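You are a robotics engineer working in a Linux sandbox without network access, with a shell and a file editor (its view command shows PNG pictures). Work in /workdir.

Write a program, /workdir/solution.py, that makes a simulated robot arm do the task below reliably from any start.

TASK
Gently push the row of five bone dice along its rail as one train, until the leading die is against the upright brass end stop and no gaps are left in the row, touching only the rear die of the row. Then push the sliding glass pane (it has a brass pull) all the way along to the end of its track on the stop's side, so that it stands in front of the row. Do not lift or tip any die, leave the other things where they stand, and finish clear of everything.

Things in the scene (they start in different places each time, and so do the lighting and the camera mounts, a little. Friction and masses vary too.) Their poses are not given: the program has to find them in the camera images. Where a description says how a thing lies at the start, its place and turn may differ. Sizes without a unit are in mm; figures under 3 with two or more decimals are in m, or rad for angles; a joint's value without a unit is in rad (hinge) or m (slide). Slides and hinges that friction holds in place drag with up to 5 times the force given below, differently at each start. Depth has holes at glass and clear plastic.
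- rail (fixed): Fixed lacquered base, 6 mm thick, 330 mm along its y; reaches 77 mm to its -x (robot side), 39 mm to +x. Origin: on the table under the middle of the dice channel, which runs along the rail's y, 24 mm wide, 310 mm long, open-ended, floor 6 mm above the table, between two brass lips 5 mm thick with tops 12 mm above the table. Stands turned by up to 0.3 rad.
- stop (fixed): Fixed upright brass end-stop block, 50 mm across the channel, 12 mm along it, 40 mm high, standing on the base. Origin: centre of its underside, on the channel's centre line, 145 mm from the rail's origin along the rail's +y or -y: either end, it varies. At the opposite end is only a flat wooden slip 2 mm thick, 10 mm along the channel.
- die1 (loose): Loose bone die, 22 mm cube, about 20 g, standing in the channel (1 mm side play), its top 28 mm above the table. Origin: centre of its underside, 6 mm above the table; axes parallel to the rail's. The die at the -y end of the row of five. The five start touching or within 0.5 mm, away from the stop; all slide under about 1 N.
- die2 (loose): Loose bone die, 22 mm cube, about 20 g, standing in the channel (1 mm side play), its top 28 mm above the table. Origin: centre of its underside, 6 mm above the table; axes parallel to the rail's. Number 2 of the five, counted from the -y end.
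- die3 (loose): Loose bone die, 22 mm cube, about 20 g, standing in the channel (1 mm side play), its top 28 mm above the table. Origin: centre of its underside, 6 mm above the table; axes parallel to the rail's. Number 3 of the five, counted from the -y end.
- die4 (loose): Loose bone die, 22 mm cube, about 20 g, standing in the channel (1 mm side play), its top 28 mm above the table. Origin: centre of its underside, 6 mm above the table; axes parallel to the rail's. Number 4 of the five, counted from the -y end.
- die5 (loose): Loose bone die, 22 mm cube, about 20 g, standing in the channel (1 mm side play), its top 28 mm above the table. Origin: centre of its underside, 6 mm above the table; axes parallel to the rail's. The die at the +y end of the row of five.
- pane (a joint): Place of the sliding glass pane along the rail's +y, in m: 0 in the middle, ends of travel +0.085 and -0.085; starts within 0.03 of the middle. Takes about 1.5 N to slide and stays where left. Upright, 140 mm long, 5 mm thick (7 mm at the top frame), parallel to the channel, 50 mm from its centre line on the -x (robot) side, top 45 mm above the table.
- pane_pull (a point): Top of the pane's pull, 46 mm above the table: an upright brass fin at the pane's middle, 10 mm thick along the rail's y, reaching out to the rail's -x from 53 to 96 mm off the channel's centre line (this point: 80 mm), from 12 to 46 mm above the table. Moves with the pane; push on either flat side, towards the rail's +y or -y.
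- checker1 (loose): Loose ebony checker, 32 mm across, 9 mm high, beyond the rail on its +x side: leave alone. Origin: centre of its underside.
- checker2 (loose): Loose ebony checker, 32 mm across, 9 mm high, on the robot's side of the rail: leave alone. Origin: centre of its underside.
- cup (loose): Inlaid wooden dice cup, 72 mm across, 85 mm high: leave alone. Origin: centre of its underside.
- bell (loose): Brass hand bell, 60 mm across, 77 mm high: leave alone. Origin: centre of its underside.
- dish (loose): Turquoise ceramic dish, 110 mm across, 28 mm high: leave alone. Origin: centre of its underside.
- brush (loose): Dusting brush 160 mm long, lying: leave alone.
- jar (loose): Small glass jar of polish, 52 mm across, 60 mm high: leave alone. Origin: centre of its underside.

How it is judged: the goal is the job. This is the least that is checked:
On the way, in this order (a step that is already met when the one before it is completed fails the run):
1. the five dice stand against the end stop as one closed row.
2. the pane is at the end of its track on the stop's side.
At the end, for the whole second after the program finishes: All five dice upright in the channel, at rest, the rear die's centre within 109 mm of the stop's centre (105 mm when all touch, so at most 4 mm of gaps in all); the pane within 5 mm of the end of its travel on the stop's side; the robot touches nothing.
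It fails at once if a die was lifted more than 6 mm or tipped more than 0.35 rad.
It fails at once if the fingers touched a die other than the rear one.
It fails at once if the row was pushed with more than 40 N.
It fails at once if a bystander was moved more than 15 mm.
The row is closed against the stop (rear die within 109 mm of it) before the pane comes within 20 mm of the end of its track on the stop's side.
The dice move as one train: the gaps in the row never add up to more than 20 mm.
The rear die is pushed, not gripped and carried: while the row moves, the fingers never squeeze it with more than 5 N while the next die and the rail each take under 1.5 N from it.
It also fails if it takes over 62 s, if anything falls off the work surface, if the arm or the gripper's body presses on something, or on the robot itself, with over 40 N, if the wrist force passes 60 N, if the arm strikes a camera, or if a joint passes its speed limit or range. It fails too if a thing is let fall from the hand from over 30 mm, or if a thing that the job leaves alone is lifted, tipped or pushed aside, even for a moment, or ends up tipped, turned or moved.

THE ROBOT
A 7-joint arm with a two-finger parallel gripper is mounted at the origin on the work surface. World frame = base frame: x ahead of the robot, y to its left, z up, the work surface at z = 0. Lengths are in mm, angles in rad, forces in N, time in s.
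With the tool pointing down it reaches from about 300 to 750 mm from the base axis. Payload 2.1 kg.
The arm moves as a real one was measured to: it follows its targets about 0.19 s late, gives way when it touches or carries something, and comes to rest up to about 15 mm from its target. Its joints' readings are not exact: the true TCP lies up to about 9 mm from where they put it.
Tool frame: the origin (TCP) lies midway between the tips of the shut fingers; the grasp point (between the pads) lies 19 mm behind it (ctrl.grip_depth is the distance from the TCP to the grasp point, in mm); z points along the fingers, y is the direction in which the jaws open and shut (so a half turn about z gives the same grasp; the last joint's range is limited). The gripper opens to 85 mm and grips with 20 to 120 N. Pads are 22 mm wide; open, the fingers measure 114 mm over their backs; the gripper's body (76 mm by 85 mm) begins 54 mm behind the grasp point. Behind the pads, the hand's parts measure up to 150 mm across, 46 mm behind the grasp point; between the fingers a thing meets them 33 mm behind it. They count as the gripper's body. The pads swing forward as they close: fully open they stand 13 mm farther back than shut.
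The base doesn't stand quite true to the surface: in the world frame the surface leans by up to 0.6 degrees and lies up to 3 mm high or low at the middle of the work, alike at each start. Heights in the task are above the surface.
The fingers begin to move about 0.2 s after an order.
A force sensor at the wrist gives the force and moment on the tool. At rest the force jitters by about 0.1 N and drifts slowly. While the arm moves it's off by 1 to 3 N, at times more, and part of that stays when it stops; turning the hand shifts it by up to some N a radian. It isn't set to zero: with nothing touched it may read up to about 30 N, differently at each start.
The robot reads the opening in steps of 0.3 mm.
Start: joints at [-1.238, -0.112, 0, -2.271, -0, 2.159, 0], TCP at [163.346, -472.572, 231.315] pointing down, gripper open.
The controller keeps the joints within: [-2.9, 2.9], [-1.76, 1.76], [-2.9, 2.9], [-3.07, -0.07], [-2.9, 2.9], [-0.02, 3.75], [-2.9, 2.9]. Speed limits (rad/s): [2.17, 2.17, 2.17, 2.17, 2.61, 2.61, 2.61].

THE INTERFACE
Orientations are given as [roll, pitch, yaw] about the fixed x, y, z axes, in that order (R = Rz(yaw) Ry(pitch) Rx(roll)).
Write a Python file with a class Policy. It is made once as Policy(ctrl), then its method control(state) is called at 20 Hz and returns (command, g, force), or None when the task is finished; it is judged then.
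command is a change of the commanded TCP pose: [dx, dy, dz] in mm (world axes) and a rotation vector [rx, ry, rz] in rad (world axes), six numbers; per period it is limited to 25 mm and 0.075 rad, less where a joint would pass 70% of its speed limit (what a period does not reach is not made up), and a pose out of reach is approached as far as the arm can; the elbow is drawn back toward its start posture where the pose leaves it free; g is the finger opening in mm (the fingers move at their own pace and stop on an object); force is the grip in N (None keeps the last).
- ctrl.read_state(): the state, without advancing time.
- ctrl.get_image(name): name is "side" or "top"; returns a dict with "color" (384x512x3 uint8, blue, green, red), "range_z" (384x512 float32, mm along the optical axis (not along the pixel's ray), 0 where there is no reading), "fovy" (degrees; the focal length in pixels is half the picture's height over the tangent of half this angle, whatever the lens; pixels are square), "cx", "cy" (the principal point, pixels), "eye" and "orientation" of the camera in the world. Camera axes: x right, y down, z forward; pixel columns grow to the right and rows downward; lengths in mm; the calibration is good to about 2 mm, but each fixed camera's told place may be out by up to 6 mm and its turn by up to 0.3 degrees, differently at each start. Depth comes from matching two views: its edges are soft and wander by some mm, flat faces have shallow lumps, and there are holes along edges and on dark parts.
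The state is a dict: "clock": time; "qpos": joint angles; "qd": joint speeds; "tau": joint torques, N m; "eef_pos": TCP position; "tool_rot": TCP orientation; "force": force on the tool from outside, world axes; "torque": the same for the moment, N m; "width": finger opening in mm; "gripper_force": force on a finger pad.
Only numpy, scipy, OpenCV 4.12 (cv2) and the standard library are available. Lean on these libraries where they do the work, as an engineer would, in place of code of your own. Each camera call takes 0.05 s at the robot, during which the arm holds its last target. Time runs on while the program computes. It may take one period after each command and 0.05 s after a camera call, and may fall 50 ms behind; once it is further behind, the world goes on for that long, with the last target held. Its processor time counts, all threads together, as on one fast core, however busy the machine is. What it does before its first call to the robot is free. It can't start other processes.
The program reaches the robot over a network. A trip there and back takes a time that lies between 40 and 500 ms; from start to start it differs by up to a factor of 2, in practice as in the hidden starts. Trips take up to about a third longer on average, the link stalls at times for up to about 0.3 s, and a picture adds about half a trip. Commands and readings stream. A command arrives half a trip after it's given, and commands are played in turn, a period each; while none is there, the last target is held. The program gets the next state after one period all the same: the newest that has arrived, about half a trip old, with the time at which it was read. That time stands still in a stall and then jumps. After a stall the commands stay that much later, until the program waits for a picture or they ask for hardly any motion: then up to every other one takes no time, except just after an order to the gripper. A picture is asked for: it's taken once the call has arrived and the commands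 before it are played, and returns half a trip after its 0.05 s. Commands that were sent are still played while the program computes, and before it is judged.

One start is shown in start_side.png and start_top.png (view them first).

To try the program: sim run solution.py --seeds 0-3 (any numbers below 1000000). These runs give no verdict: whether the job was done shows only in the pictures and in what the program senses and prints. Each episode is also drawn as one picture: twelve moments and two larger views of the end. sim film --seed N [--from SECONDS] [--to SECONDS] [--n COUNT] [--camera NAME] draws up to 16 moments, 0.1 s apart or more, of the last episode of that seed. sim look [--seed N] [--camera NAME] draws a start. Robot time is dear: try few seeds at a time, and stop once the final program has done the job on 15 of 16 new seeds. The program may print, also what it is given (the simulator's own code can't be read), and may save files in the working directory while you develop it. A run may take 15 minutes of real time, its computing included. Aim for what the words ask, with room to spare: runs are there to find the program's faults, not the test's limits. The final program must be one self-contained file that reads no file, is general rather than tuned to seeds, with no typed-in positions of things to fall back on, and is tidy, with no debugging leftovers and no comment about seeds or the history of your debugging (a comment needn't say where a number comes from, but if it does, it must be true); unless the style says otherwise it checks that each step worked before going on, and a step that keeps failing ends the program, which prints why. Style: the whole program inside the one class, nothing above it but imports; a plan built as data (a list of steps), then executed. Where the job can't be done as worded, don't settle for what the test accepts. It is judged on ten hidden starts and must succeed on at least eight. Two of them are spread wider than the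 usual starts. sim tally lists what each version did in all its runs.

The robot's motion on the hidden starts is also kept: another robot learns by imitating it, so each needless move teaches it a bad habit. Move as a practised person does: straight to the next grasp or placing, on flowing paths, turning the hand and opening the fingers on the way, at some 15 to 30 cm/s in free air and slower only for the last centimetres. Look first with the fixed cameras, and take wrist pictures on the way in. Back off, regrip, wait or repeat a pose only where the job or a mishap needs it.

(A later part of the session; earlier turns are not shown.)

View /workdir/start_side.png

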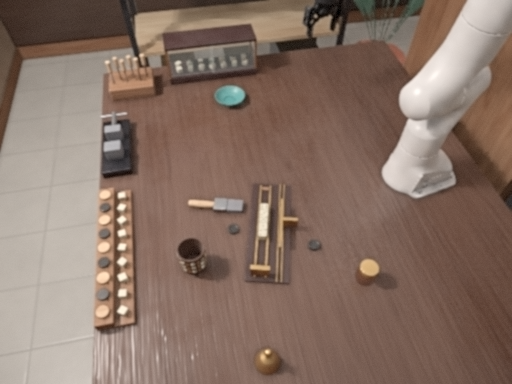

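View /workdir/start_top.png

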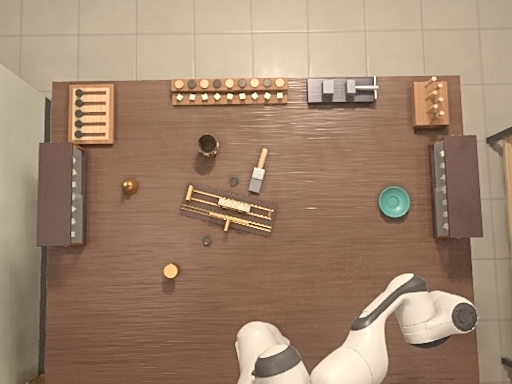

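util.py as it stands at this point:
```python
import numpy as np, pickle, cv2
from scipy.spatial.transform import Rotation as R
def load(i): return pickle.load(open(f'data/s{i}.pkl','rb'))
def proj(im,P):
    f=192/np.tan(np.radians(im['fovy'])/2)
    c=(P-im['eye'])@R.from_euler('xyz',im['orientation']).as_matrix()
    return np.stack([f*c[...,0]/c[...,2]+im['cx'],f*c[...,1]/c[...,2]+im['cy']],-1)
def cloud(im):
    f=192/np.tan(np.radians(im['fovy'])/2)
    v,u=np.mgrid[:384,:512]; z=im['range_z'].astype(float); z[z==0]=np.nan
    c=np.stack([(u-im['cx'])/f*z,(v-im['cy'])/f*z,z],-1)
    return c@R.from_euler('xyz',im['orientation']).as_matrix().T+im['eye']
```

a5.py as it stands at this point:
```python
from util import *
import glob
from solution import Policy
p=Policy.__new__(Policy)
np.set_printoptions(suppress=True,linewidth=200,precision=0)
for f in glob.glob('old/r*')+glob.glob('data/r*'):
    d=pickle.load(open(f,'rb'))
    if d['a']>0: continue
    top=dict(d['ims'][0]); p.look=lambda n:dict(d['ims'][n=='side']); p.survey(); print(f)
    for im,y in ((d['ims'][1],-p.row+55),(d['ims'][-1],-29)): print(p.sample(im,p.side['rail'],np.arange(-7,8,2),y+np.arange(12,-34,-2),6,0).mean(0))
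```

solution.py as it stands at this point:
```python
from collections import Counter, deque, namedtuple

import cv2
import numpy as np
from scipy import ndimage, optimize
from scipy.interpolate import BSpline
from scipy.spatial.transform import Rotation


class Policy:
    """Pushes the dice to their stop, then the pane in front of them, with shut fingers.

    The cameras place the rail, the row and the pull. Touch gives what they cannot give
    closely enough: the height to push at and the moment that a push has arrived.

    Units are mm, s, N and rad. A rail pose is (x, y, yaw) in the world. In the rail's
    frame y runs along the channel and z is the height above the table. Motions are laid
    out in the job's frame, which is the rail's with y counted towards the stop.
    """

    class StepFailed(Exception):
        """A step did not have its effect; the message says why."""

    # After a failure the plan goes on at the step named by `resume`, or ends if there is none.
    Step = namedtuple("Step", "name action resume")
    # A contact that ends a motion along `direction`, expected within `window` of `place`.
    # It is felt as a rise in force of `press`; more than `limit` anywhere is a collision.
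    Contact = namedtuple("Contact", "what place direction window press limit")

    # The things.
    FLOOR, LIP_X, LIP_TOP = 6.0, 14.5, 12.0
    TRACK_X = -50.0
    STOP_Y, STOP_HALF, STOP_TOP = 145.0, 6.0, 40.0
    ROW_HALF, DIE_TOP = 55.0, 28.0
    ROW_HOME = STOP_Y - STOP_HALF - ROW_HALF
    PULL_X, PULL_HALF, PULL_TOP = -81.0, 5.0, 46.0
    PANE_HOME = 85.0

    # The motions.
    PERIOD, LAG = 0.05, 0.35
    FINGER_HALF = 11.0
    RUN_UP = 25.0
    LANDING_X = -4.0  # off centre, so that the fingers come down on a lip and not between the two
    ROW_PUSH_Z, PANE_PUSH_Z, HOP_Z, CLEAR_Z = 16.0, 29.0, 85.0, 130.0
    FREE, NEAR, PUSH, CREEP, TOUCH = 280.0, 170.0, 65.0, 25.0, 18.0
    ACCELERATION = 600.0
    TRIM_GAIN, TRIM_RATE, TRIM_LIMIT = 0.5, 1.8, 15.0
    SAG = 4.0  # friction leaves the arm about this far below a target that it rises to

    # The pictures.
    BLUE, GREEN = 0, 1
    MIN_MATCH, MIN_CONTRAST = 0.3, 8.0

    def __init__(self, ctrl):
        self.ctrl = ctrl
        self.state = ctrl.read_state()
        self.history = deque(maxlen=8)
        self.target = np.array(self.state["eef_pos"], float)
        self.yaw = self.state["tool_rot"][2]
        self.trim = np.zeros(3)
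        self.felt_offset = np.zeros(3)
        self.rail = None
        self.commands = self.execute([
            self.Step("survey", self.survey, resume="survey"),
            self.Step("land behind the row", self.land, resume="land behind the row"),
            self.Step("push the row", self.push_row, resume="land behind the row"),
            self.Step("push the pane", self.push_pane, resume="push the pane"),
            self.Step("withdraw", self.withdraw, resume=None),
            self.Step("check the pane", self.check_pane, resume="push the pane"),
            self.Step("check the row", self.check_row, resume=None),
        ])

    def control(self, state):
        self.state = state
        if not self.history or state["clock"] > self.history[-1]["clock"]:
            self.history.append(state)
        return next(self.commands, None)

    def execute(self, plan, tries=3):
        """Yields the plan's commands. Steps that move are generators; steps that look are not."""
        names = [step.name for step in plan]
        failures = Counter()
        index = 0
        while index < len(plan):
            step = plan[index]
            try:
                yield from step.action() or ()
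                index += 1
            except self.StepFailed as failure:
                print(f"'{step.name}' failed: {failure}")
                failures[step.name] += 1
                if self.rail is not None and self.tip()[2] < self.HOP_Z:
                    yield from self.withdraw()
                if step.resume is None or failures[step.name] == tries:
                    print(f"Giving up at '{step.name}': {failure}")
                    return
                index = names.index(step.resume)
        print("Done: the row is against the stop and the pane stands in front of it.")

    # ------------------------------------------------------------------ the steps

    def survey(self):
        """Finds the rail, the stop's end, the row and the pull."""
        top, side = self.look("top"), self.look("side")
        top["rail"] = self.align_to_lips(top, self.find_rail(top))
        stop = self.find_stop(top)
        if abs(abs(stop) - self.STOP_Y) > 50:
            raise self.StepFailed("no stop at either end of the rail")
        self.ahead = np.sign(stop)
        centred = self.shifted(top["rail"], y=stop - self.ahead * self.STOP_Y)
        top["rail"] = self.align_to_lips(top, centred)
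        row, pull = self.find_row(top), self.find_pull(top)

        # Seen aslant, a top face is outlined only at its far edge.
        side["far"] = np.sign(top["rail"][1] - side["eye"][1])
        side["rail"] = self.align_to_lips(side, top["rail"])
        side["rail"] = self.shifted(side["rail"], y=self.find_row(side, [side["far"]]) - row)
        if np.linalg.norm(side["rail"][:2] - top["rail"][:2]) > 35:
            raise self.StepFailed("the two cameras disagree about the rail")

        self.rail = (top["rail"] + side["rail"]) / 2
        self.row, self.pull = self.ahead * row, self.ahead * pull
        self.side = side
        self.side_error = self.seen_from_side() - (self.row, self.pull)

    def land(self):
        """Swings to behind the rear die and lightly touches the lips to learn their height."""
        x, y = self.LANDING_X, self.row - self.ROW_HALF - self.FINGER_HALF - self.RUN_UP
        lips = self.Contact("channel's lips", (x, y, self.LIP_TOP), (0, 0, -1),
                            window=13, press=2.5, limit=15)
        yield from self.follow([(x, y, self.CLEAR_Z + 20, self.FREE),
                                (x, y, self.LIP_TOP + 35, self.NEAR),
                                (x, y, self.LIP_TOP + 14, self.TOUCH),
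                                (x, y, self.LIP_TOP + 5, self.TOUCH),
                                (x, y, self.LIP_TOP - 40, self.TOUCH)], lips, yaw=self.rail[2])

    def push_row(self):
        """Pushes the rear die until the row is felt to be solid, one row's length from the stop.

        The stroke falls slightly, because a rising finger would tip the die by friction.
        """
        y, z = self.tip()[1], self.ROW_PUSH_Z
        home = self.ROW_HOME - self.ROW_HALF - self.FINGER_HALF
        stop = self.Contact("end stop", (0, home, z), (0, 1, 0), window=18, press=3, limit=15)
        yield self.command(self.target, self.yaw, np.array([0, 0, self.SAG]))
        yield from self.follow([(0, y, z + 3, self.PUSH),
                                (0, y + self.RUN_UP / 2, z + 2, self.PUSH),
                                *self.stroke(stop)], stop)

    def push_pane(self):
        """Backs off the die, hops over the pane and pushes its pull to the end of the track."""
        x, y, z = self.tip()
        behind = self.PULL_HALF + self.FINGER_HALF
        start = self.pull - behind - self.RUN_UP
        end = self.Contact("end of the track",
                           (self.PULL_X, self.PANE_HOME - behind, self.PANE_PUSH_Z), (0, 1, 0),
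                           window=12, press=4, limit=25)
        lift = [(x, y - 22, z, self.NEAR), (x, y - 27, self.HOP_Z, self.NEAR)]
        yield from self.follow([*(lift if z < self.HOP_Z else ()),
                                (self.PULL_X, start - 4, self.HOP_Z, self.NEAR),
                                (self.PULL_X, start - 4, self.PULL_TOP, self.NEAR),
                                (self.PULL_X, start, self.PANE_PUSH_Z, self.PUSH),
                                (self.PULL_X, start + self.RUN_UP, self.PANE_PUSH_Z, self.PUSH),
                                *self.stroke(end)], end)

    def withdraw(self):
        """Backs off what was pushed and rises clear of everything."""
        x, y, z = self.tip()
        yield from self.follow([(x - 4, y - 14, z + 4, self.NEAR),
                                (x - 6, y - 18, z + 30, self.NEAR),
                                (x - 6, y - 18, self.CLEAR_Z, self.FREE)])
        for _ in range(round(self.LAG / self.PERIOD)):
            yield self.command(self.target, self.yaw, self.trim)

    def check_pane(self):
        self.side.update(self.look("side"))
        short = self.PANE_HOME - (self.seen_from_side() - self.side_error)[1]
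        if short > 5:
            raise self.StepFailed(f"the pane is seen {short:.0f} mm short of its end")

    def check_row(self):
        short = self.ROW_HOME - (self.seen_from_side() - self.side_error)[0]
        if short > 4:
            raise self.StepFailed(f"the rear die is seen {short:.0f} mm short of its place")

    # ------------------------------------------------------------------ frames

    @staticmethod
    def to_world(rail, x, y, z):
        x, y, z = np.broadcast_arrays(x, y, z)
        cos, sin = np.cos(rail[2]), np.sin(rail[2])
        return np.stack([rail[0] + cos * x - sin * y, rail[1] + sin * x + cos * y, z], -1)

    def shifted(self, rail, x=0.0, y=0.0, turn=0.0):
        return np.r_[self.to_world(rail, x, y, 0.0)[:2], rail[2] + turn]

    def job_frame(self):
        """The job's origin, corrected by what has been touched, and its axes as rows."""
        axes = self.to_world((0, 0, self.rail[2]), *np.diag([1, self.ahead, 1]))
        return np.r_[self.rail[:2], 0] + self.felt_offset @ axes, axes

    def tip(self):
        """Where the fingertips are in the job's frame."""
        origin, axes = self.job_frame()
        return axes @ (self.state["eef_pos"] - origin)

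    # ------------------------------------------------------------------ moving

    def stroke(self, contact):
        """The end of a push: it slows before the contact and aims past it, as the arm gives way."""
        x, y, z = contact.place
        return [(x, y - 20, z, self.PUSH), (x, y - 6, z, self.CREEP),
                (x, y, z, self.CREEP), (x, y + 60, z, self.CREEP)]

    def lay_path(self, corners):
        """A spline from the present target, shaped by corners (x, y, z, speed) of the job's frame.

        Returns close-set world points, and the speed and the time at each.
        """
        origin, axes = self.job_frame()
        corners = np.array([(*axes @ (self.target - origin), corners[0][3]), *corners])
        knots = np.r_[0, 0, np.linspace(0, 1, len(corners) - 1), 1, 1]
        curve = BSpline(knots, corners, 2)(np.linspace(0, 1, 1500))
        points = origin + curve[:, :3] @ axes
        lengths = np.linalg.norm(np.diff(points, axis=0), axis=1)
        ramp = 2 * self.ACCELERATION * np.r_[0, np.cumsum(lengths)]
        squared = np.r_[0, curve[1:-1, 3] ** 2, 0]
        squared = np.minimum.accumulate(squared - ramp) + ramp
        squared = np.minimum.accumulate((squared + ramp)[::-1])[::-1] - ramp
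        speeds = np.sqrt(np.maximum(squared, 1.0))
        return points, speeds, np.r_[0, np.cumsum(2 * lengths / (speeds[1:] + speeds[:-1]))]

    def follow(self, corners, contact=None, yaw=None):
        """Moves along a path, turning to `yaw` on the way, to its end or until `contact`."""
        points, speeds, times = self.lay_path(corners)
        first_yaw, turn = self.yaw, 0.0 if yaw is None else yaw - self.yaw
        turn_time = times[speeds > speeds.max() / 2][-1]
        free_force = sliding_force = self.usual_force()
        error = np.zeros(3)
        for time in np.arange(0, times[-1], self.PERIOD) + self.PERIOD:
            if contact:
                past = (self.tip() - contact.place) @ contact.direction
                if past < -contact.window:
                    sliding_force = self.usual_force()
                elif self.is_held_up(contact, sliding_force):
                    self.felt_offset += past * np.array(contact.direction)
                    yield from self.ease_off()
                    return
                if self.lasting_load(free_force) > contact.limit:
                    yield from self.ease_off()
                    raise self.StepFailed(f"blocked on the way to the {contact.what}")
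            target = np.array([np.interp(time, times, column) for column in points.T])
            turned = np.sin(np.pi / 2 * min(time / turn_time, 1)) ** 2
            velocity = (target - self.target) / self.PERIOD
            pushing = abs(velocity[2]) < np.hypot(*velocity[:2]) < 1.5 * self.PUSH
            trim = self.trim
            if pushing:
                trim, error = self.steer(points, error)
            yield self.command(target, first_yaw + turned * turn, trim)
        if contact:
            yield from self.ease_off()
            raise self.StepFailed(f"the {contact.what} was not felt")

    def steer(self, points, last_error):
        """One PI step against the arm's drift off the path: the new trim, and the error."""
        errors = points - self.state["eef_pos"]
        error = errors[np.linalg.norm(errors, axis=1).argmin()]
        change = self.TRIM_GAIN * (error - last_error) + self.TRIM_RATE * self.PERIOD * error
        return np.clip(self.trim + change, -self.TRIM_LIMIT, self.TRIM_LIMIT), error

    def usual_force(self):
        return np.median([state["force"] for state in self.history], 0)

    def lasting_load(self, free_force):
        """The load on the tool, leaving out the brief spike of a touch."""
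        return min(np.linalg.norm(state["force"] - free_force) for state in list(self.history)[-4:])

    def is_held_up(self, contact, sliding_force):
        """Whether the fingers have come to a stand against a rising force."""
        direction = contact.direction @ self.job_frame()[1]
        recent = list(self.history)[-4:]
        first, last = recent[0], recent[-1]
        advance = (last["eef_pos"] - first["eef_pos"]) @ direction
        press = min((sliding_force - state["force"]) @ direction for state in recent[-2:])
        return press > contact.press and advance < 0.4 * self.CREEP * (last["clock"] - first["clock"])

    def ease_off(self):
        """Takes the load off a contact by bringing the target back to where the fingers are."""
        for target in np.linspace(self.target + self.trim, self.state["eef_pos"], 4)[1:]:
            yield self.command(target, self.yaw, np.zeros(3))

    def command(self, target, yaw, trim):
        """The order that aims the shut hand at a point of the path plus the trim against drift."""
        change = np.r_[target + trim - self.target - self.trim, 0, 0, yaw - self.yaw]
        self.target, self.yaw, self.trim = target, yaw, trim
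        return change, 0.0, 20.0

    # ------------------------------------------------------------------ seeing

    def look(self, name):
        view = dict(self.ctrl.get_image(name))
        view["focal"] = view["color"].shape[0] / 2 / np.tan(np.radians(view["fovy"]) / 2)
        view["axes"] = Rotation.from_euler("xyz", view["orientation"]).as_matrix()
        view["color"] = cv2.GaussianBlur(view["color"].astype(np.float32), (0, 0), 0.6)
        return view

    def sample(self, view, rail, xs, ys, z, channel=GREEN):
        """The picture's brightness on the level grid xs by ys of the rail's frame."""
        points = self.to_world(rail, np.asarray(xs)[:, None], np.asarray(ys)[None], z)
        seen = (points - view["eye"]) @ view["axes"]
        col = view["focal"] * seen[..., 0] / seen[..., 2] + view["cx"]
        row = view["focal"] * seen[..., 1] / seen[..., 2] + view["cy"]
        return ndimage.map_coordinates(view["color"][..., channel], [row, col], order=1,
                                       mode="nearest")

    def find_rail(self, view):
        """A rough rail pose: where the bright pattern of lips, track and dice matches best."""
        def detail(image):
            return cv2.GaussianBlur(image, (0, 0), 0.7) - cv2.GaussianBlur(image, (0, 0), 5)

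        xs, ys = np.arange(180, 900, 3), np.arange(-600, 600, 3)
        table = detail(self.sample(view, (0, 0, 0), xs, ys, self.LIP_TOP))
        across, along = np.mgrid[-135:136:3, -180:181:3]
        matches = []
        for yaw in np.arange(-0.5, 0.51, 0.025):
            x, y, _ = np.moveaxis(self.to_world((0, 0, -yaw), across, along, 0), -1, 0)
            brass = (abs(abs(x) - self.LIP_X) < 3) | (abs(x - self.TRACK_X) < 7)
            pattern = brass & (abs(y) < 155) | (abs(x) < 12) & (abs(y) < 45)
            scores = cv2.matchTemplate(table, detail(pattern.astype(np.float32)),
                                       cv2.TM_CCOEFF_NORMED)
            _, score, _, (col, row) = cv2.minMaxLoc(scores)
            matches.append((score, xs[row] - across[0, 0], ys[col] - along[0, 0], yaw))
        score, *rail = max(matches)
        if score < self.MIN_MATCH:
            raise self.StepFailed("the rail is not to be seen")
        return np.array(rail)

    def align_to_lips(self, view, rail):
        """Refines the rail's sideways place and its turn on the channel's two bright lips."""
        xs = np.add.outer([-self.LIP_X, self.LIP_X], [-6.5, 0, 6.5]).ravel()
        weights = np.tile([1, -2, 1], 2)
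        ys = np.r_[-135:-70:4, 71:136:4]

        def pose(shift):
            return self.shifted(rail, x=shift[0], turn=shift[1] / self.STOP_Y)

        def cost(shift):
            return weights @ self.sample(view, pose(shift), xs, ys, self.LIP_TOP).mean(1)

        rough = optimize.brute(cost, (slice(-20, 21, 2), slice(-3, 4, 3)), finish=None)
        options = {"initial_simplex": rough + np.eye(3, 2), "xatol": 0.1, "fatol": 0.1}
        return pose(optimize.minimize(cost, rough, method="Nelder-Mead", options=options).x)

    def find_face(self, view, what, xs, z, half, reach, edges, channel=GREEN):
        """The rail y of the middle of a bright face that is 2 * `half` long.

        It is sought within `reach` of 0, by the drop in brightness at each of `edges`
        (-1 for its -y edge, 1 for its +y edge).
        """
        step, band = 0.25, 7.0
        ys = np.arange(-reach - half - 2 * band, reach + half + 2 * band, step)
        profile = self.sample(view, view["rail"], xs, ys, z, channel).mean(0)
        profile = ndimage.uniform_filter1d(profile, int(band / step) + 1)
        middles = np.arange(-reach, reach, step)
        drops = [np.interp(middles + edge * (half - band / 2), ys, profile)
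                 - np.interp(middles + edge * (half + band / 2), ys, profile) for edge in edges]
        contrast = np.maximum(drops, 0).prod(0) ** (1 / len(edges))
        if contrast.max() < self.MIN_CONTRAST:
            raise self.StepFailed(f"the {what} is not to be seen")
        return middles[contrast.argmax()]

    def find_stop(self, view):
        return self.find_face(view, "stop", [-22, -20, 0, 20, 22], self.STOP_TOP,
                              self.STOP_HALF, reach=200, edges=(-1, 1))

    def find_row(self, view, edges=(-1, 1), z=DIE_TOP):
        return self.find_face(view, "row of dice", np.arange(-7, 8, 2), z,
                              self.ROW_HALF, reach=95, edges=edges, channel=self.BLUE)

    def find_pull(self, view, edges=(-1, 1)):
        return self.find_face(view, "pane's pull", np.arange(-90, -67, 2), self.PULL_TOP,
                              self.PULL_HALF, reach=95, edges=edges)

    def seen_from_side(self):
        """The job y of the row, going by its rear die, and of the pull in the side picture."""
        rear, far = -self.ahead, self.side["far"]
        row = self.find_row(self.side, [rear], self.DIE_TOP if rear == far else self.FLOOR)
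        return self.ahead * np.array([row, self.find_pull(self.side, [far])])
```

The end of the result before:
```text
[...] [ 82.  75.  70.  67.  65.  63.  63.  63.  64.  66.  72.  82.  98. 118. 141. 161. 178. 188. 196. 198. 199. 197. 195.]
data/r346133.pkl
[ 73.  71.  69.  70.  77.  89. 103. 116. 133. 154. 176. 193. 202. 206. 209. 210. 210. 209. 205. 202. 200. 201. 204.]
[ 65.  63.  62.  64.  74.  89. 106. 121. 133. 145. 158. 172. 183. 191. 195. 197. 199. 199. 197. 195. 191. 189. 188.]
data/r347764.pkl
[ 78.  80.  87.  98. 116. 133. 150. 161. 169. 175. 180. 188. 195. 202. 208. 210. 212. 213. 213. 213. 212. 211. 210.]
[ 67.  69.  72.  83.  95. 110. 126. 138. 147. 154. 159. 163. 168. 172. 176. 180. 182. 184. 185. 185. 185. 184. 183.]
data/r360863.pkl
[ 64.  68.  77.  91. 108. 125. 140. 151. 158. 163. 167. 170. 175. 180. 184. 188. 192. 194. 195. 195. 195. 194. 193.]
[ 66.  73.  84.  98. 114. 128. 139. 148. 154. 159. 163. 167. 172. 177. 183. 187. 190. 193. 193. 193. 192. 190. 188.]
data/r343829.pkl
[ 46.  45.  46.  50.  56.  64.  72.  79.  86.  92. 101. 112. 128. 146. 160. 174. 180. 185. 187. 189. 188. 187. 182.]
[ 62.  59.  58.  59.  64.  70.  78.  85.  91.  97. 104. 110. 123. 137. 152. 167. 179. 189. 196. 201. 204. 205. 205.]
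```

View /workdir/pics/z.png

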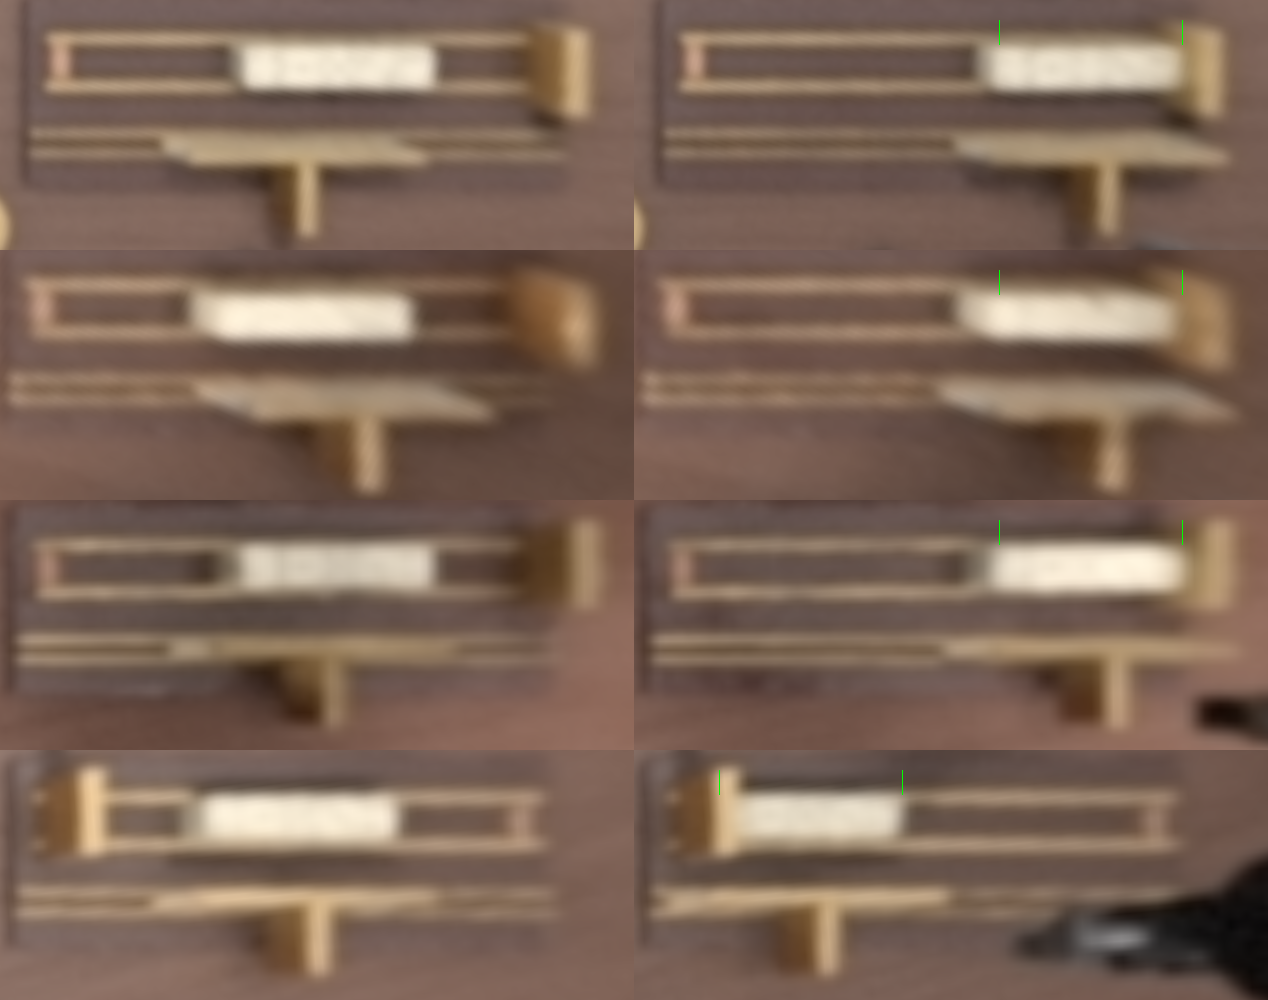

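```bash
cd /workdir; cat > ed.py <<'E'
s=open('solution.py').read()
def r(a,b):
    global s
    assert s.count(a)==1,a
    s=s.replace(a,b)
r("reach, edges, channel=GREEN):","reach, edges, band=EDGE_BAND, channel=GREEN):")
r("step, band = 0.25, 7.0","step = 0.25")
r("0.3, 8.0\n","0.3, 8.0\n    EDGE_BAND = 7.0\n")
r("1 for its +y edge).","1 for its +y edge), averaged over `band` on either side.")
r("z=DIE_TOP):","z=DIE_TOP, band=EDGE_BAND):")
r("edges=edges, channel=self.BLUE","edges=edges, band=band, channel=self.BLUE")
r('''        row = self.find_row(self.side, [rear], self.DIE_TOP if rear == far else self.FLOOR)
''','''        if rear == far:
            row = self.find_row(self.side, [rear])
        else:  # the die's end face shows too, so the edge is a broad one
            row = self.find_row(self.side, [rear], (self.FLOOR + self.DIE_TOP) / 2, band=20)
''')
r("self.ROW_HALF, reach=95","self.ROW_HALF, reach=100")
open('solution.py','w').write(s)
E
python3 ed.py
cat > a5.py <<'E'
from util import *
import glob
from solution import Policy
p=Policy.__new__(Policy)
np.set_printoptions(suppress=True,linewidth=200,precision=1)
T=[]
for f in glob.glob('old/r*')+glob.glob('data/r*'):
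    d=pickle.load(open(f,'rb'))
    p.look=lambda n:dict(d['ims'][n=='side']); p.survey(); p.side.update({k:d['ims'][-1][k] for k in('color',)})
    o,M=d['frame']; u=M[1,:2]*d['a']; top=2*p.rail-p.side['rail']
    T.append([p.rail[1],d['a'],*((84,85)-(p.seen_from_side()-p.side_error)),(o[:2]-top[:2])@u,(o[:2]-p.side['rail'][:2])@u,(p.side['rail']-top)[:2]@M[0,:2]])
T=np.array(sorted(T)); print(T,T.mean(0),T.std(0),sep='\n')
E
python3 a5.py
```

```text
[[-161.5   -1.     1.8    1.2  -15.8   -5.3   -6.3]
 [-143.7    1.    -1.8   -0.8   -3.8    2.4   -0.1]
 [-138.3   -1.     2.8    0.8   -0.1    0.4   -6.4]
 [ -87.5    1.    -0.8   -0.5    7.2   -3.5    2.7]
 [ -72.4   -1.     0.8    0.     1.6    0.4    4.2]
 [ -63.9   -1.    -2.    -1.2    9.    -3.7   -3.5]
 [ -33.4   -1.    -0.5    1.5   -0.8   -7.6    1.2]
 [ -28.2    1.    -0.5   -0.8   -3.7   -9.9    4.2]
 [ -10.2    1.     0.2   -0.5   -3.3   -6.3    1.2]
 [  -3.1    1.    -1.    -0.8   -5.9   -6.1    2.1]
 [   2.     1.    -0.2   -0.5   -9.4    5.8   -2.9]
 [   3.7   -1.     1.5   -0.2  -12.3    1.2    3. ]
 [  94.4   -1.    -2.2   -2.2    1.5    2.8    1.8]
 [ 117.1   -1.     0.    -0.5    6.8    3.     0.4]
 [ 152.6   -1.    -1.    -0.2    3.     1.     6.5]
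 [ 199.8   -1.     1.5   -0.2   -9.2    4.6  -11.8]]
[-10.8  -0.2  -0.1  -0.3  -2.2  -1.3  -0.2]
[102.7   1.    1.4   0.9   6.9   4.6   4.6]
```

```bash
cd /workdir; sed -n 1,285p solution.py; sim run solution.py --seeds 200-207
```

```text
from collections import Counter, deque, namedtuple

import cv2
import numpy as np
from scipy import ndimage, optimize
from scipy.interpolate import BSpline
from scipy.spatial.transform import Rotation


class Policy:
    """Pushes the dice to their stop, then the pane in front of them, with shut fingers.

    The cameras place the rail, the row and the pull. Touch gives what they cannot give
    closely enough: the height to push at and the moment that a push has arrived.

    Units are mm, s, N and rad. A rail pose is (x, y, yaw) in the world. In the rail's
    frame y runs along the channel and z is the height above the table. Motions are laid
    out in the job's frame, which is the rail's with y counted towards the stop.
    """

    class StepFailed(Exception):
        """A step did not have its effect; the message says why."""

    # After a failure the plan goes on at the step named by `resume`, or ends if there is none.
    Step = namedtuple("Step", "name action resume")
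    # A contact that ends a motion along `direction`, expected within `window` of `place`.
    # It is felt as a rise in force of `press`; more than `limit` anywhere is a collision.
    Contact = namedtuple("Contact", "what place direction window press limit")

    # The things.
    FLOOR, LIP_X, LIP_TOP = 6.0, 14.5, 12.0
    TRACK_X = -50.0
    STOP_Y, STOP_HALF, STOP_TOP = 145.0, 6.0, 40.0
    ROW_HALF, DIE_TOP = 55.0, 28.0
    ROW_HOME = STOP_Y - STOP_HALF - ROW_HALF
    PULL_X, PULL_HALF, PULL_TOP = -81.0, 5.0, 46.0
    PANE_HOME = 85.0

    # The motions.
    PERIOD, LAG = 0.05, 0.35
    FINGER_HALF = 11.0
    RUN_UP = 25.0
    LANDING_X = -4.0  # off centre, so that the fingers come down on a lip and not between the two
    ROW_PUSH_Z, PANE_PUSH_Z, HOP_Z, CLEAR_Z = 16.0, 29.0, 85.0, 130.0
    FREE, NEAR, PUSH, CREEP, TOUCH = 280.0, 170.0, 65.0, 25.0, 18.0
    ACCELERATION = 600.0
    TRIM_GAIN, TRIM_RATE, TRIM_LIMIT = 0.5, 1.8, 15.0
    SAG = 4.0  # friction leaves the arm about this far below a target that it rises to

    # The pictures.
    BLUE, GREEN = 0, 1
    MIN_MATCH, MIN_CONTRAST = 0.3, 8.0
    EDGE_BAND = 7.0

    def __init__(self, ctrl):
        self.ctrl = ctrl
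        self.state = ctrl.read_state()
        self.history = deque(maxlen=8)
        self.target = np.array(self.state["eef_pos"], float)
        self.yaw = self.state["tool_rot"][2]
        self.trim = np.zeros(3)
        self.felt_offset = np.zeros(3)
        self.rail = None
        self.commands = self.execute([
            self.Step("survey", self.survey, resume="survey"),
            self.Step("land behind the row", self.land, resume="land behind the row"),
            self.Step("push the row", self.push_row, resume="land behind the row"),
            self.Step("push the pane", self.push_pane, resume="push the pane"),
            self.Step("withdraw", self.withdraw, resume=None),
            self.Step("check the pane", self.check_pane, resume="push the pane"),
            self.Step("check the row", self.check_row, resume=None),
        ])

    def control(self, state):
        self.state = state
        if not self.history or state["clock"] > self.history[-1]["clock"]:
            self.history.append(state)
        return next(self.commands, None)

    def execute(self, plan, tries=3):
        """Yields the plan's commands. Steps that move are generators; steps that look are not."""
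        names = [step.name for step in plan]
        failures = Counter()
        index = 0
        while index < len(plan):
            step = plan[index]
            try:
                yield from step.action() or ()
                index += 1
            except self.StepFailed as failure:
                print(f"'{step.name}' failed: {failure}")
                failures[step.name] += 1
                if self.rail is not None and self.tip()[2] < self.HOP_Z:
                    yield from self.withdraw()
                if step.resume is None or failures[step.name] == tries:
                    print(f"Giving up at '{step.name}': {failure}")
                    return
                index = names.index(step.resume)
        print("Done: the row is against the stop and the pane stands in front of it.")

    # ------------------------------------------------------------------ the steps

    def survey(self):
        """Finds the rail, the stop's end, the row and the pull."""
        top, side = self.look("top"), self.look("side")
        top["rail"] = self.align_to_lips(top, self.find_rail(top))
        stop = self.find_stop(top)
        if abs(abs(stop) - self.STOP_Y) > 50:
            raise self.StepFailed("no stop at either end of the rail")
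        self.ahead = np.sign(stop)
        centred = self.shifted(top["rail"], y=stop - self.ahead * self.STOP_Y)
        top["rail"] = self.align_to_lips(top, centred)
        row, pull = self.find_row(top), self.find_pull(top)

        # Seen aslant, a top face is outlined only at its far edge.
        side["far"] = np.sign(top["rail"][1] - side["eye"][1])
        side["rail"] = self.align_to_lips(side, top["rail"])
        side["rail"] = self.shifted(side["rail"], y=self.find_row(side, [side["far"]]) - row)
        if np.linalg.norm(side["rail"][:2] - top["rail"][:2]) > 35:
            raise self.StepFailed("the two cameras disagree about the rail")

        self.rail = (top["rail"] + side["rail"]) / 2
        self.row, self.pull = self.ahead * row, self.ahead * pull
        self.side = side
        self.side_error = self.seen_from_side() - (self.row, self.pull)

    def land(self):
        """Swings to behind the rear die and lightly touches the lips to learn their height."""
        x, y = self.LANDING_X, self.row - self.ROW_HALF - self.FINGER_HALF - self.RUN_UP
        lips = self.Contact("channel's lips", (x, y, self.LIP_TOP), (0, 0, -1),
                            window=13, press=2.5, limit=15)
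        yield from self.follow([(x, y, self.CLEAR_Z + 20, self.FREE),
                                (x, y, self.LIP_TOP + 35, self.NEAR),
                                (x, y, self.LIP_TOP + 14, self.TOUCH),
                                (x, y, self.LIP_TOP + 5, self.TOUCH),
                                (x, y, self.LIP_TOP - 40, self.TOUCH)], lips, yaw=self.rail[2])

    def push_row(self):
        """Pushes the rear die until the row is felt to be solid, one row's length from the stop.

        The stroke falls slightly, because a rising finger would tip the die by friction.
        """
        y, z = self.tip()[1], self.ROW_PUSH_Z
        home = self.ROW_HOME - self.ROW_HALF - self.FINGER_HALF
        stop = self.Contact("end stop", (0, home, z), (0, 1, 0), window=18, press=3, limit=15)
        yield self.command(self.target, self.yaw, np.array([0, 0, self.SAG]))
        yield from self.follow([(0, y, z + 3, self.PUSH),
                                (0, y + self.RUN_UP / 2, z + 2, self.PUSH),
                                *self.stroke(stop)], stop)

    def push_pane(self):
        """Backs off the die, hops over the pane and pushes its pull to the end of the track."""
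        x, y, z = self.tip()
        behind = self.PULL_HALF + self.FINGER_HALF
        start = self.pull - behind - self.RUN_UP
        end = self.Contact("end of the track",
                           (self.PULL_X, self.PANE_HOME - behind, self.PANE_PUSH_Z), (0, 1, 0),
                           window=12, press=4, limit=25)
        lift = [(x, y - 22, z, self.NEAR), (x, y - 27, self.HOP_Z, self.NEAR)]
        yield from self.follow([*(lift if z < self.HOP_Z else ()),
                                (self.PULL_X, start - 4, self.HOP_Z, self.NEAR),
                                (self.PULL_X, start - 4, self.PULL_TOP, self.NEAR),
                                (self.PULL_X, start, self.PANE_PUSH_Z, self.PUSH),
                                (self.PULL_X, start + self.RUN_UP, self.PANE_PUSH_Z, self.PUSH),
                                *self.stroke(end)], end)

    def withdraw(self):
        """Backs off what was pushed and rises clear of everything."""
        x, y, z = self.tip()
        yield from self.follow([(x - 4, y - 14, z + 4, self.NEAR),
                                (x - 6, y - 18, z + 30, self.NEAR),
                                (x - 6, y - 18, self.CLEAR_Z, self.FREE)])
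        for _ in range(round(self.LAG / self.PERIOD)):
            yield self.command(self.target, self.yaw, self.trim)

    def check_pane(self):
        self.side.update(self.look("side"))
        short = self.PANE_HOME - (self.seen_from_side() - self.side_error)[1]
        if short > 5:
            raise self.StepFailed(f"the pane is seen {short:.0f} mm short of its end")

    def check_row(self):
        short = self.ROW_HOME - (self.seen_from_side() - self.side_error)[0]
        if short > 4:
            raise self.StepFailed(f"the rear die is seen {short:.0f} mm short of its place")

    # ------------------------------------------------------------------ frames

    @staticmethod
    def to_world(rail, x, y, z):
        x, y, z = np.broadcast_arrays(x, y, z)
        cos, sin = np.cos(rail[2]), np.sin(rail[2])
        return np.stack([rail[0] + cos * x - sin * y, rail[1] + sin * x + cos * y, z], -1)

    def shifted(self, rail, x=0.0, y=0.0, turn=0.0):
        return np.r_[self.to_world(rail, x, y, 0.0)[:2], rail[2] + turn]

    def job_frame(self):
        """The job's origin, corrected by what has been touched, and its axes as rows."""
        axes = self.to_world((0, 0, self.rail[2]), *np.diag([1, self.ahead, 1]))
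        return np.r_[self.rail[:2], 0] + self.felt_offset @ axes, axes

    def tip(self):
        """Where the fingertips are in the job's frame."""
        origin, axes = self.job_frame()
        return axes @ (self.state["eef_pos"] - origin)

    # ------------------------------------------------------------------ moving

    def stroke(self, contact):
        """The end of a push: it slows before the contact and aims past it, as the arm gives way."""
        x, y, z = contact.place
        return [(x, y - 20, z, self.PUSH), (x, y - 6, z, self.CREEP),
                (x, y, z, self.CREEP), (x, y + 60, z, self.CREEP)]

    def lay_path(self, corners):
        """A spline from the present target, shaped by corners (x, y, z, speed) of the job's frame.

        Returns close-set world points, and the speed and the time at each.
        """
        origin, axes = self.job_frame()
        corners = np.array([(*axes @ (self.target - origin), corners[0][3]), *corners])
        knots = np.r_[0, 0, np.linspace(0, 1, len(corners) - 1), 1, 1]
        curve = BSpline(knots, corners, 2)(np.linspace(0, 1, 1500))
        points = origin + curve[:, :3] @ axes
        lengths = np.linalg.norm(np.diff(points, axis=0), axis=1)
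        ramp = 2 * self.ACCELERATION * np.r_[0, np.cumsum(lengths)]
        squared = np.r_[0, curve[1:-1, 3] ** 2, 0]
        squared = np.minimum.accumulate(squared - ramp) + ramp
        squared = np.minimum.accumulate((squared + ramp)[::-1])[::-1] - ramp
        speeds = np.sqrt(np.maximum(squared, 1.0))
        return points, speeds, np.r_[0, np.cumsum(2 * lengths / (speeds[1:] + speeds[:-1]))]

    def follow(self, corners, contact=None, yaw=None):
        """Moves along a path, turning to `yaw` on the way, to its end or until `contact`."""
        points, speeds, times = self.lay_path(corners)
        first_yaw, turn = self.yaw, 0.0 if yaw is None else yaw - self.yaw
        turn_time = times[speeds > speeds.max() / 2][-1]
        free_force = sliding_force = self.usual_force()
        error = np.zeros(3)
        for time in np.arange(0, times[-1], self.PERIOD) + self.PERIOD:
            if contact:
                past = (self.tip() - contact.place) @ contact.direction
                if past < -contact.window:
                    sliding_force = self.usual_force()
                elif self.is_held_up(contact, sliding_force):
                    self.felt_offset += past * np.array(contact.direction)
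                    yield from self.ease_off()
                    return
                if self.lasting_load(free_force) > contact.limit:
                    yield from self.ease_off()
                    raise self.StepFailed(f"blocked on the way to the {contact.what}")
            target = np.array([np.interp(time, times, column) for column in points.T])
            turned = np.sin(np.pi / 2 * min(time / turn_time, 1)) ** 2
            velocity = (target - self.target) / self.PERIOD
            pushing = abs(velocity[2]) < np.hypot(*velocity[:2]) < 1.5 * self.PUSH
            trim = self.trim
            if pushing:
                trim, error = self.steer(points, error)
            yield self.command(target, first_yaw + turned * turn, trim)
        if contact:
            yield from self.ease_off()
            raise self.StepFailed(f"the {contact.what} was not felt")

    def steer(self, points, last_error):
        """One PI step against the arm's drift off the path: the new trim, and the error."""
        errors = points - self.state["eef_pos"]
        error = errors[np.linalg.norm(errors, axis=1).argmin()]
        change = self.TRIM_GAIN * (error - last_error) + self.TRIM_RATE * self.PERIOD * error
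        return np.clip(self.trim + change, -self.TRIM_LIMIT, self.TRIM_LIMIT), error

    def usual_force(self):
        return np.median([state["force"] for state in self.history], 0)

    def lasting_load(self, free_force):
        """The load on the tool, leaving out the brief spike of a touch."""
        return min(np.linalg.norm(state["force"] - free_force) for state in list(self.history)[-4:])

    def is_held_up(self, contact, sliding_force):
        """Whether the fingers have come to a stand against a rising force."""
        direction = contact.direction @ self.job_frame()[1]
        recent = list(self.history)[-4:]
        first, last = recent[0], recent[-1]
        advance = (last["eef_pos"] - first["eef_pos"]) @ direction
        press = min((sliding_force - state["force"]) @ direction for state in recent[-2:])
seed 200: ran (15.02 s)
  peaks (forces smoothed over 0.04 s; joint_speed as a share of its limit): {'wrist_N': 11.41, 'joint_speed': 0.28}
  printed:
    Done: the row is against the stop and the pane stands in front of it.
seed 201: ran (14.48 s, 0.05 s of it while the program computed)
  peaks (forces smoothed over 0.04 s; joint_speed as a share of its limit): {'wrist_N': 14.03, 'joint_speed': 0.26}
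  printed:
    Done: the row is against the stop and the pane stands in front of it.
seed 202: ran (15.36 s)
  peaks (forces smoothed over 0.04 s; joint_speed as a share of its limit): {'wrist_N': 14.39, 'joint_speed': 0.28}
  printed:
    Done: the row is against the stop and the pane stands in front of it.
seed 203: ran (14.44 s, 0.06 s of it while the program computed)
  peaks (forces smoothed over 0.04 s; joint_speed as a share of its limit): {'wrist_N': 12.71, 'joint_speed': 0.26}
  printed:
    Done: the row is against the stop and the pane stands in front of it.
seed 204: ran (14.92 s)
  peaks (forces smoothed over 0.04 s; joint_speed as a share of its limit): {'wrist_N': 12.13, 'joint_speed': 0.33}
  printed:
    Done: the row is against the stop and the pane stands in front of it.
seed 205: ran (14.62 s, 0.07 s of it while the program computed)
  peaks (forces smoothed over 0.04 s; joint_speed as a share of its limit): {'wrist_N': 19.18, 'joint_speed': 0.27}
  printed:
    Done: the row is against the stop and the pane stands in front of it.
seed 206: ran (13.91 s, 0.06 s of it while the program computed)
  peaks (forces smoothed over 0.04 s; joint_speed as a share of its limit): {'wrist_N': 13.92, 'joint_speed': 0.27}
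  printed:
    Done: the row is against the stop and the pane stands in front of it.
seed 207: ran (15.28 s, 0.06 s of it while the program computed)
  peaks (forces smoothed over 0.04 s; joint_speed as a share of its limit): {'wrist_N': 11.96, 'joint_speed': 0.28}
  printed:
    Done: the row is against the stop and the pane stands in front of it.
seed 200 drawn, picture: /workdir/pics/film_41_200.png
seed 201 drawn, picture: /workdir/pics/film_41_201.png
seed 202 drawn, picture: /workdir/pics/film_41_202.png
seed 203 drawn, picture: /workdir/pics/film_41_203.png
seed 204 drawn, picture: /workdir/pics/film_41_204.png
seed 205 drawn, picture: /workdir/pics/film_41_205.png
seed 206 drawn, picture: /workdir/pics/film_41_206.png
seed 207 drawn, picture: /workdir/pics/film_41_207.png
8 run
```

```bash
cd /workdir; sim run solution.py --seeds 208-215 | grep -v drawn; python3 - <<'E'
import cv2,glob,numpy as np
fs=sorted(glob.glob('pics/film_*_2[01][0-9].png'),key=lambda f:f[-7:]); t=[]
for f in fs:
    im=cv2.imread(f); a=cv2.resize(im[:225,:300],(600,450),interpolation=2); b=im[675:1125,600:]
    t.append(np.hstack([a[100:450,170:420],b[100:450,170:420]]))
cv2.imwrite('pics/z.png',np.vstack([np.hstack(t[i:i+4]) for i in range(0,16,4)]))
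E
sim film --seed 205 --from 3.5 --to 13.5 --n 16 --camera side; sim tally
```

View /workdir/pics/z.png

```text
seed 208: ran (15.4 s, 0.06 s of it while the program computed)
  peaks (forces smoothed over 0.04 s; joint_speed as a share of its limit): {'wrist_N': 11.14, 'joint_speed': 0.29}
  printed:
    Done: the row is against the stop and the pane stands in front of it.
seed 209: ran (15.89 s, 0.06 s of it while the program computed)
  peaks (forces smoothed over 0.04 s; joint_speed as a share of its limit): {'wrist_N': 14.42, 'joint_speed': 0.28}
  printed:
    Done: the row is against the stop and the pane stands in front of it.
seed 210: ran (15.36 s)
  peaks (forces smoothed over 0.04 s; joint_speed as a share of its limit): {'wrist_N': 14.19, 'joint_speed': 0.27}
  printed:
    Done: the row is against the stop and the pane stands in front of it.
seed 211: ran (16.04 s)
  peaks (forces smoothed over 0.04 s; joint_speed as a share of its limit): {'wrist_N': 13.58, 'joint_speed': 0.27}
  printed:
    Done: the row is against the stop and the pane stands in front of it.
seed 212: ran (15.82 s, 0.06 s of it while the program computed)
  peaks (forces smoothed over 0.04 s; joint_speed as a share of its limit): {'wrist_N': 11.11, 'joint_speed': 0.27}
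  printed:
    Done: the row is against the stop and the pane stands in front of it.
seed 213: ran (15.85 s, 0.07 s of it while the program computed)
  peaks (forces smoothed over 0.04 s; joint_speed as a share of its limit): {'wrist_N': 11.99, 'joint_speed': 0.29}
  printed:
    Done: the row is against the stop and the pane stands in front of it.
seed 214: ran (15.92 s, 0.06 s of it while the program computed)
  peaks (forces smoothed over 0.04 s; joint_speed as a share of its limit): {'wrist_N': 12.91, 'joint_speed': 0.27}
  printed:
    Done: the row is against the stop and the pane stands in front of it.
seed 215: ran (15.38 s)
  peaks (forces smoothed over 0.04 s; joint_speed as a share of its limit): {'wrist_N': 11.42, 'joint_speed': 0.28}
  printed:
    Done: the row is against the stop and the pane stands in front of it.
8 run
picture: /workdir/pics/part_1_205.png
version 1, grab.py: 8 runs, on seeds 0-7; peak wrist force 0 N, highest fall 0 mm, largest shift of a thing to be left alone 0 mm
version 2, exp.py: 2 runs, on seeds 2-3; peak wrist force 15 N, highest fall 0 mm, largest shift of a thing to be left alone 0 mm
version 3, dbg.py: 4 runs, on seeds 0-3; peak wrist force 14 N, highest fall 1 mm, largest shift of a thing to be left alone 0 mm
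version 4, dbg.py: 5 runs, on seeds 0-4; peak wrist force 18 N, highest fall 0 mm, largest shift of a thing to be left alone 0 mm
version 5, exp.py: 1 runs, on seeds 1; peak wrist force 12 N, highest fall 1 mm, largest shift of a thing to be left alone 0 mm
version 6, dbg.py: 5 runs, on seeds 1,4-7; peak wrist force 17 N, highest fall 0 mm, largest shift of a thing to be left alone 0 mm
version 7, dbg.py: 8 runs, on seeds 100-107; peak wrist force 17 N, highest fall 0 mm, largest shift of a thing to be left alone 0 mm
version 8, solution.py as it stands: 16 runs, on seeds 200-215; peak wrist force 19 N, highest fall 0 mm, largest shift of a thing to be left alone 0 mm
```

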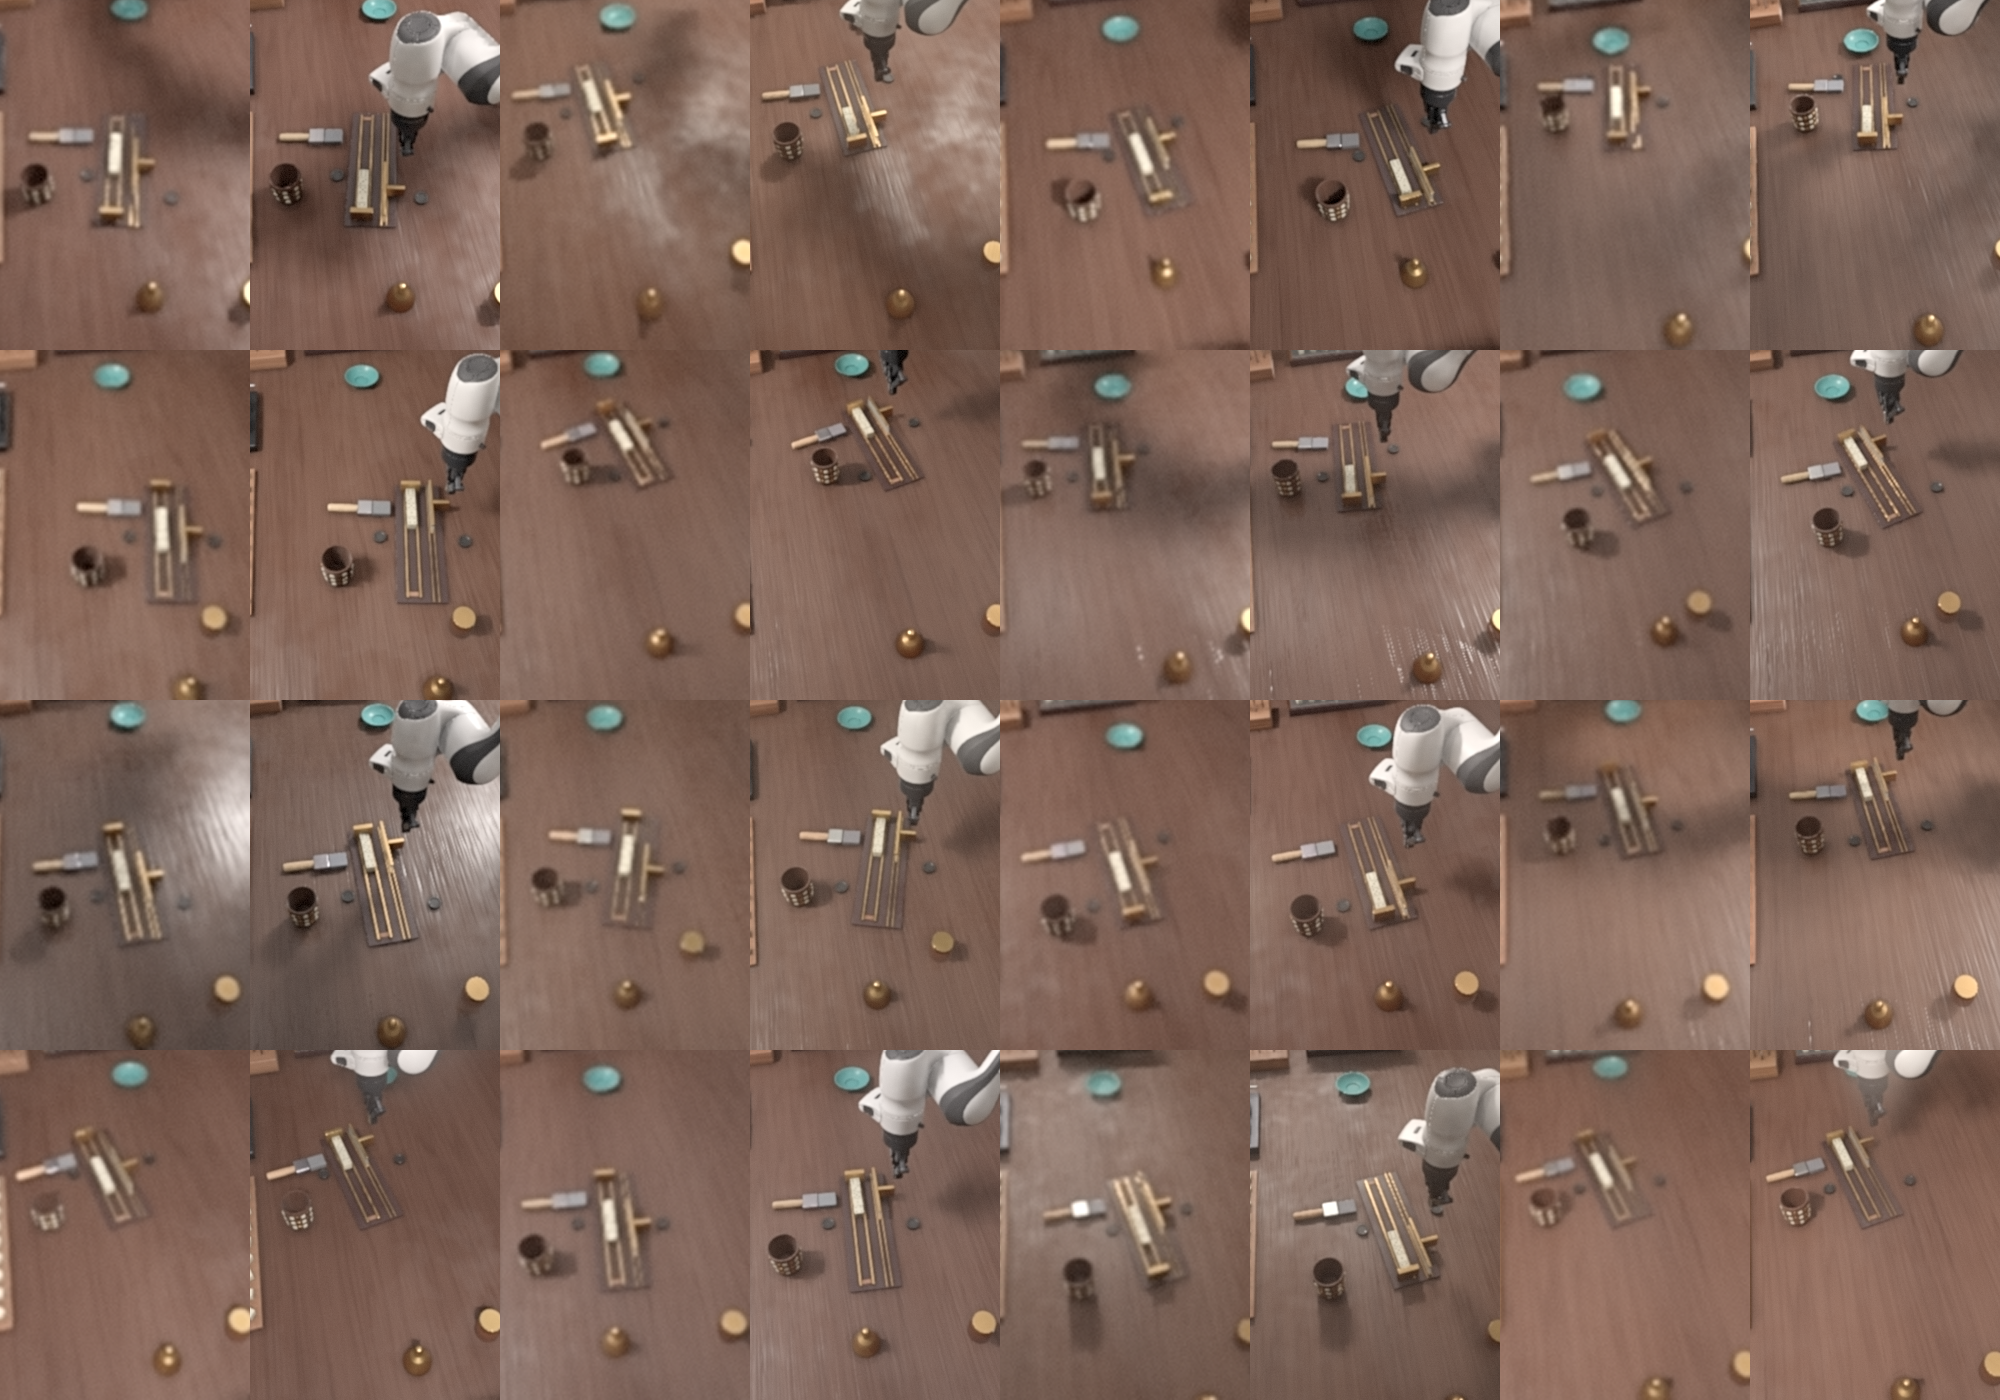

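```bash
cd /workdir; mkdir -p dev; mv a[1-5].py v[12].py t[12].py p1.py ed.py exp.py dbg.py grab.py util.py wrap.txt data old dev/; grep -nE 'dbg|seed|open\(|pickle' solution.py; python3 -c "import solution"; sim tally | tail -1; ls
```

```text
version 8, solution.py as it stands: 16 runs, on seeds 200-215; peak wrist force 19 N, highest fall 0 mm, largest shift of a thing to be left alone 0 mm
dev
pics
solution.py
start_side.png
start_top.png
```

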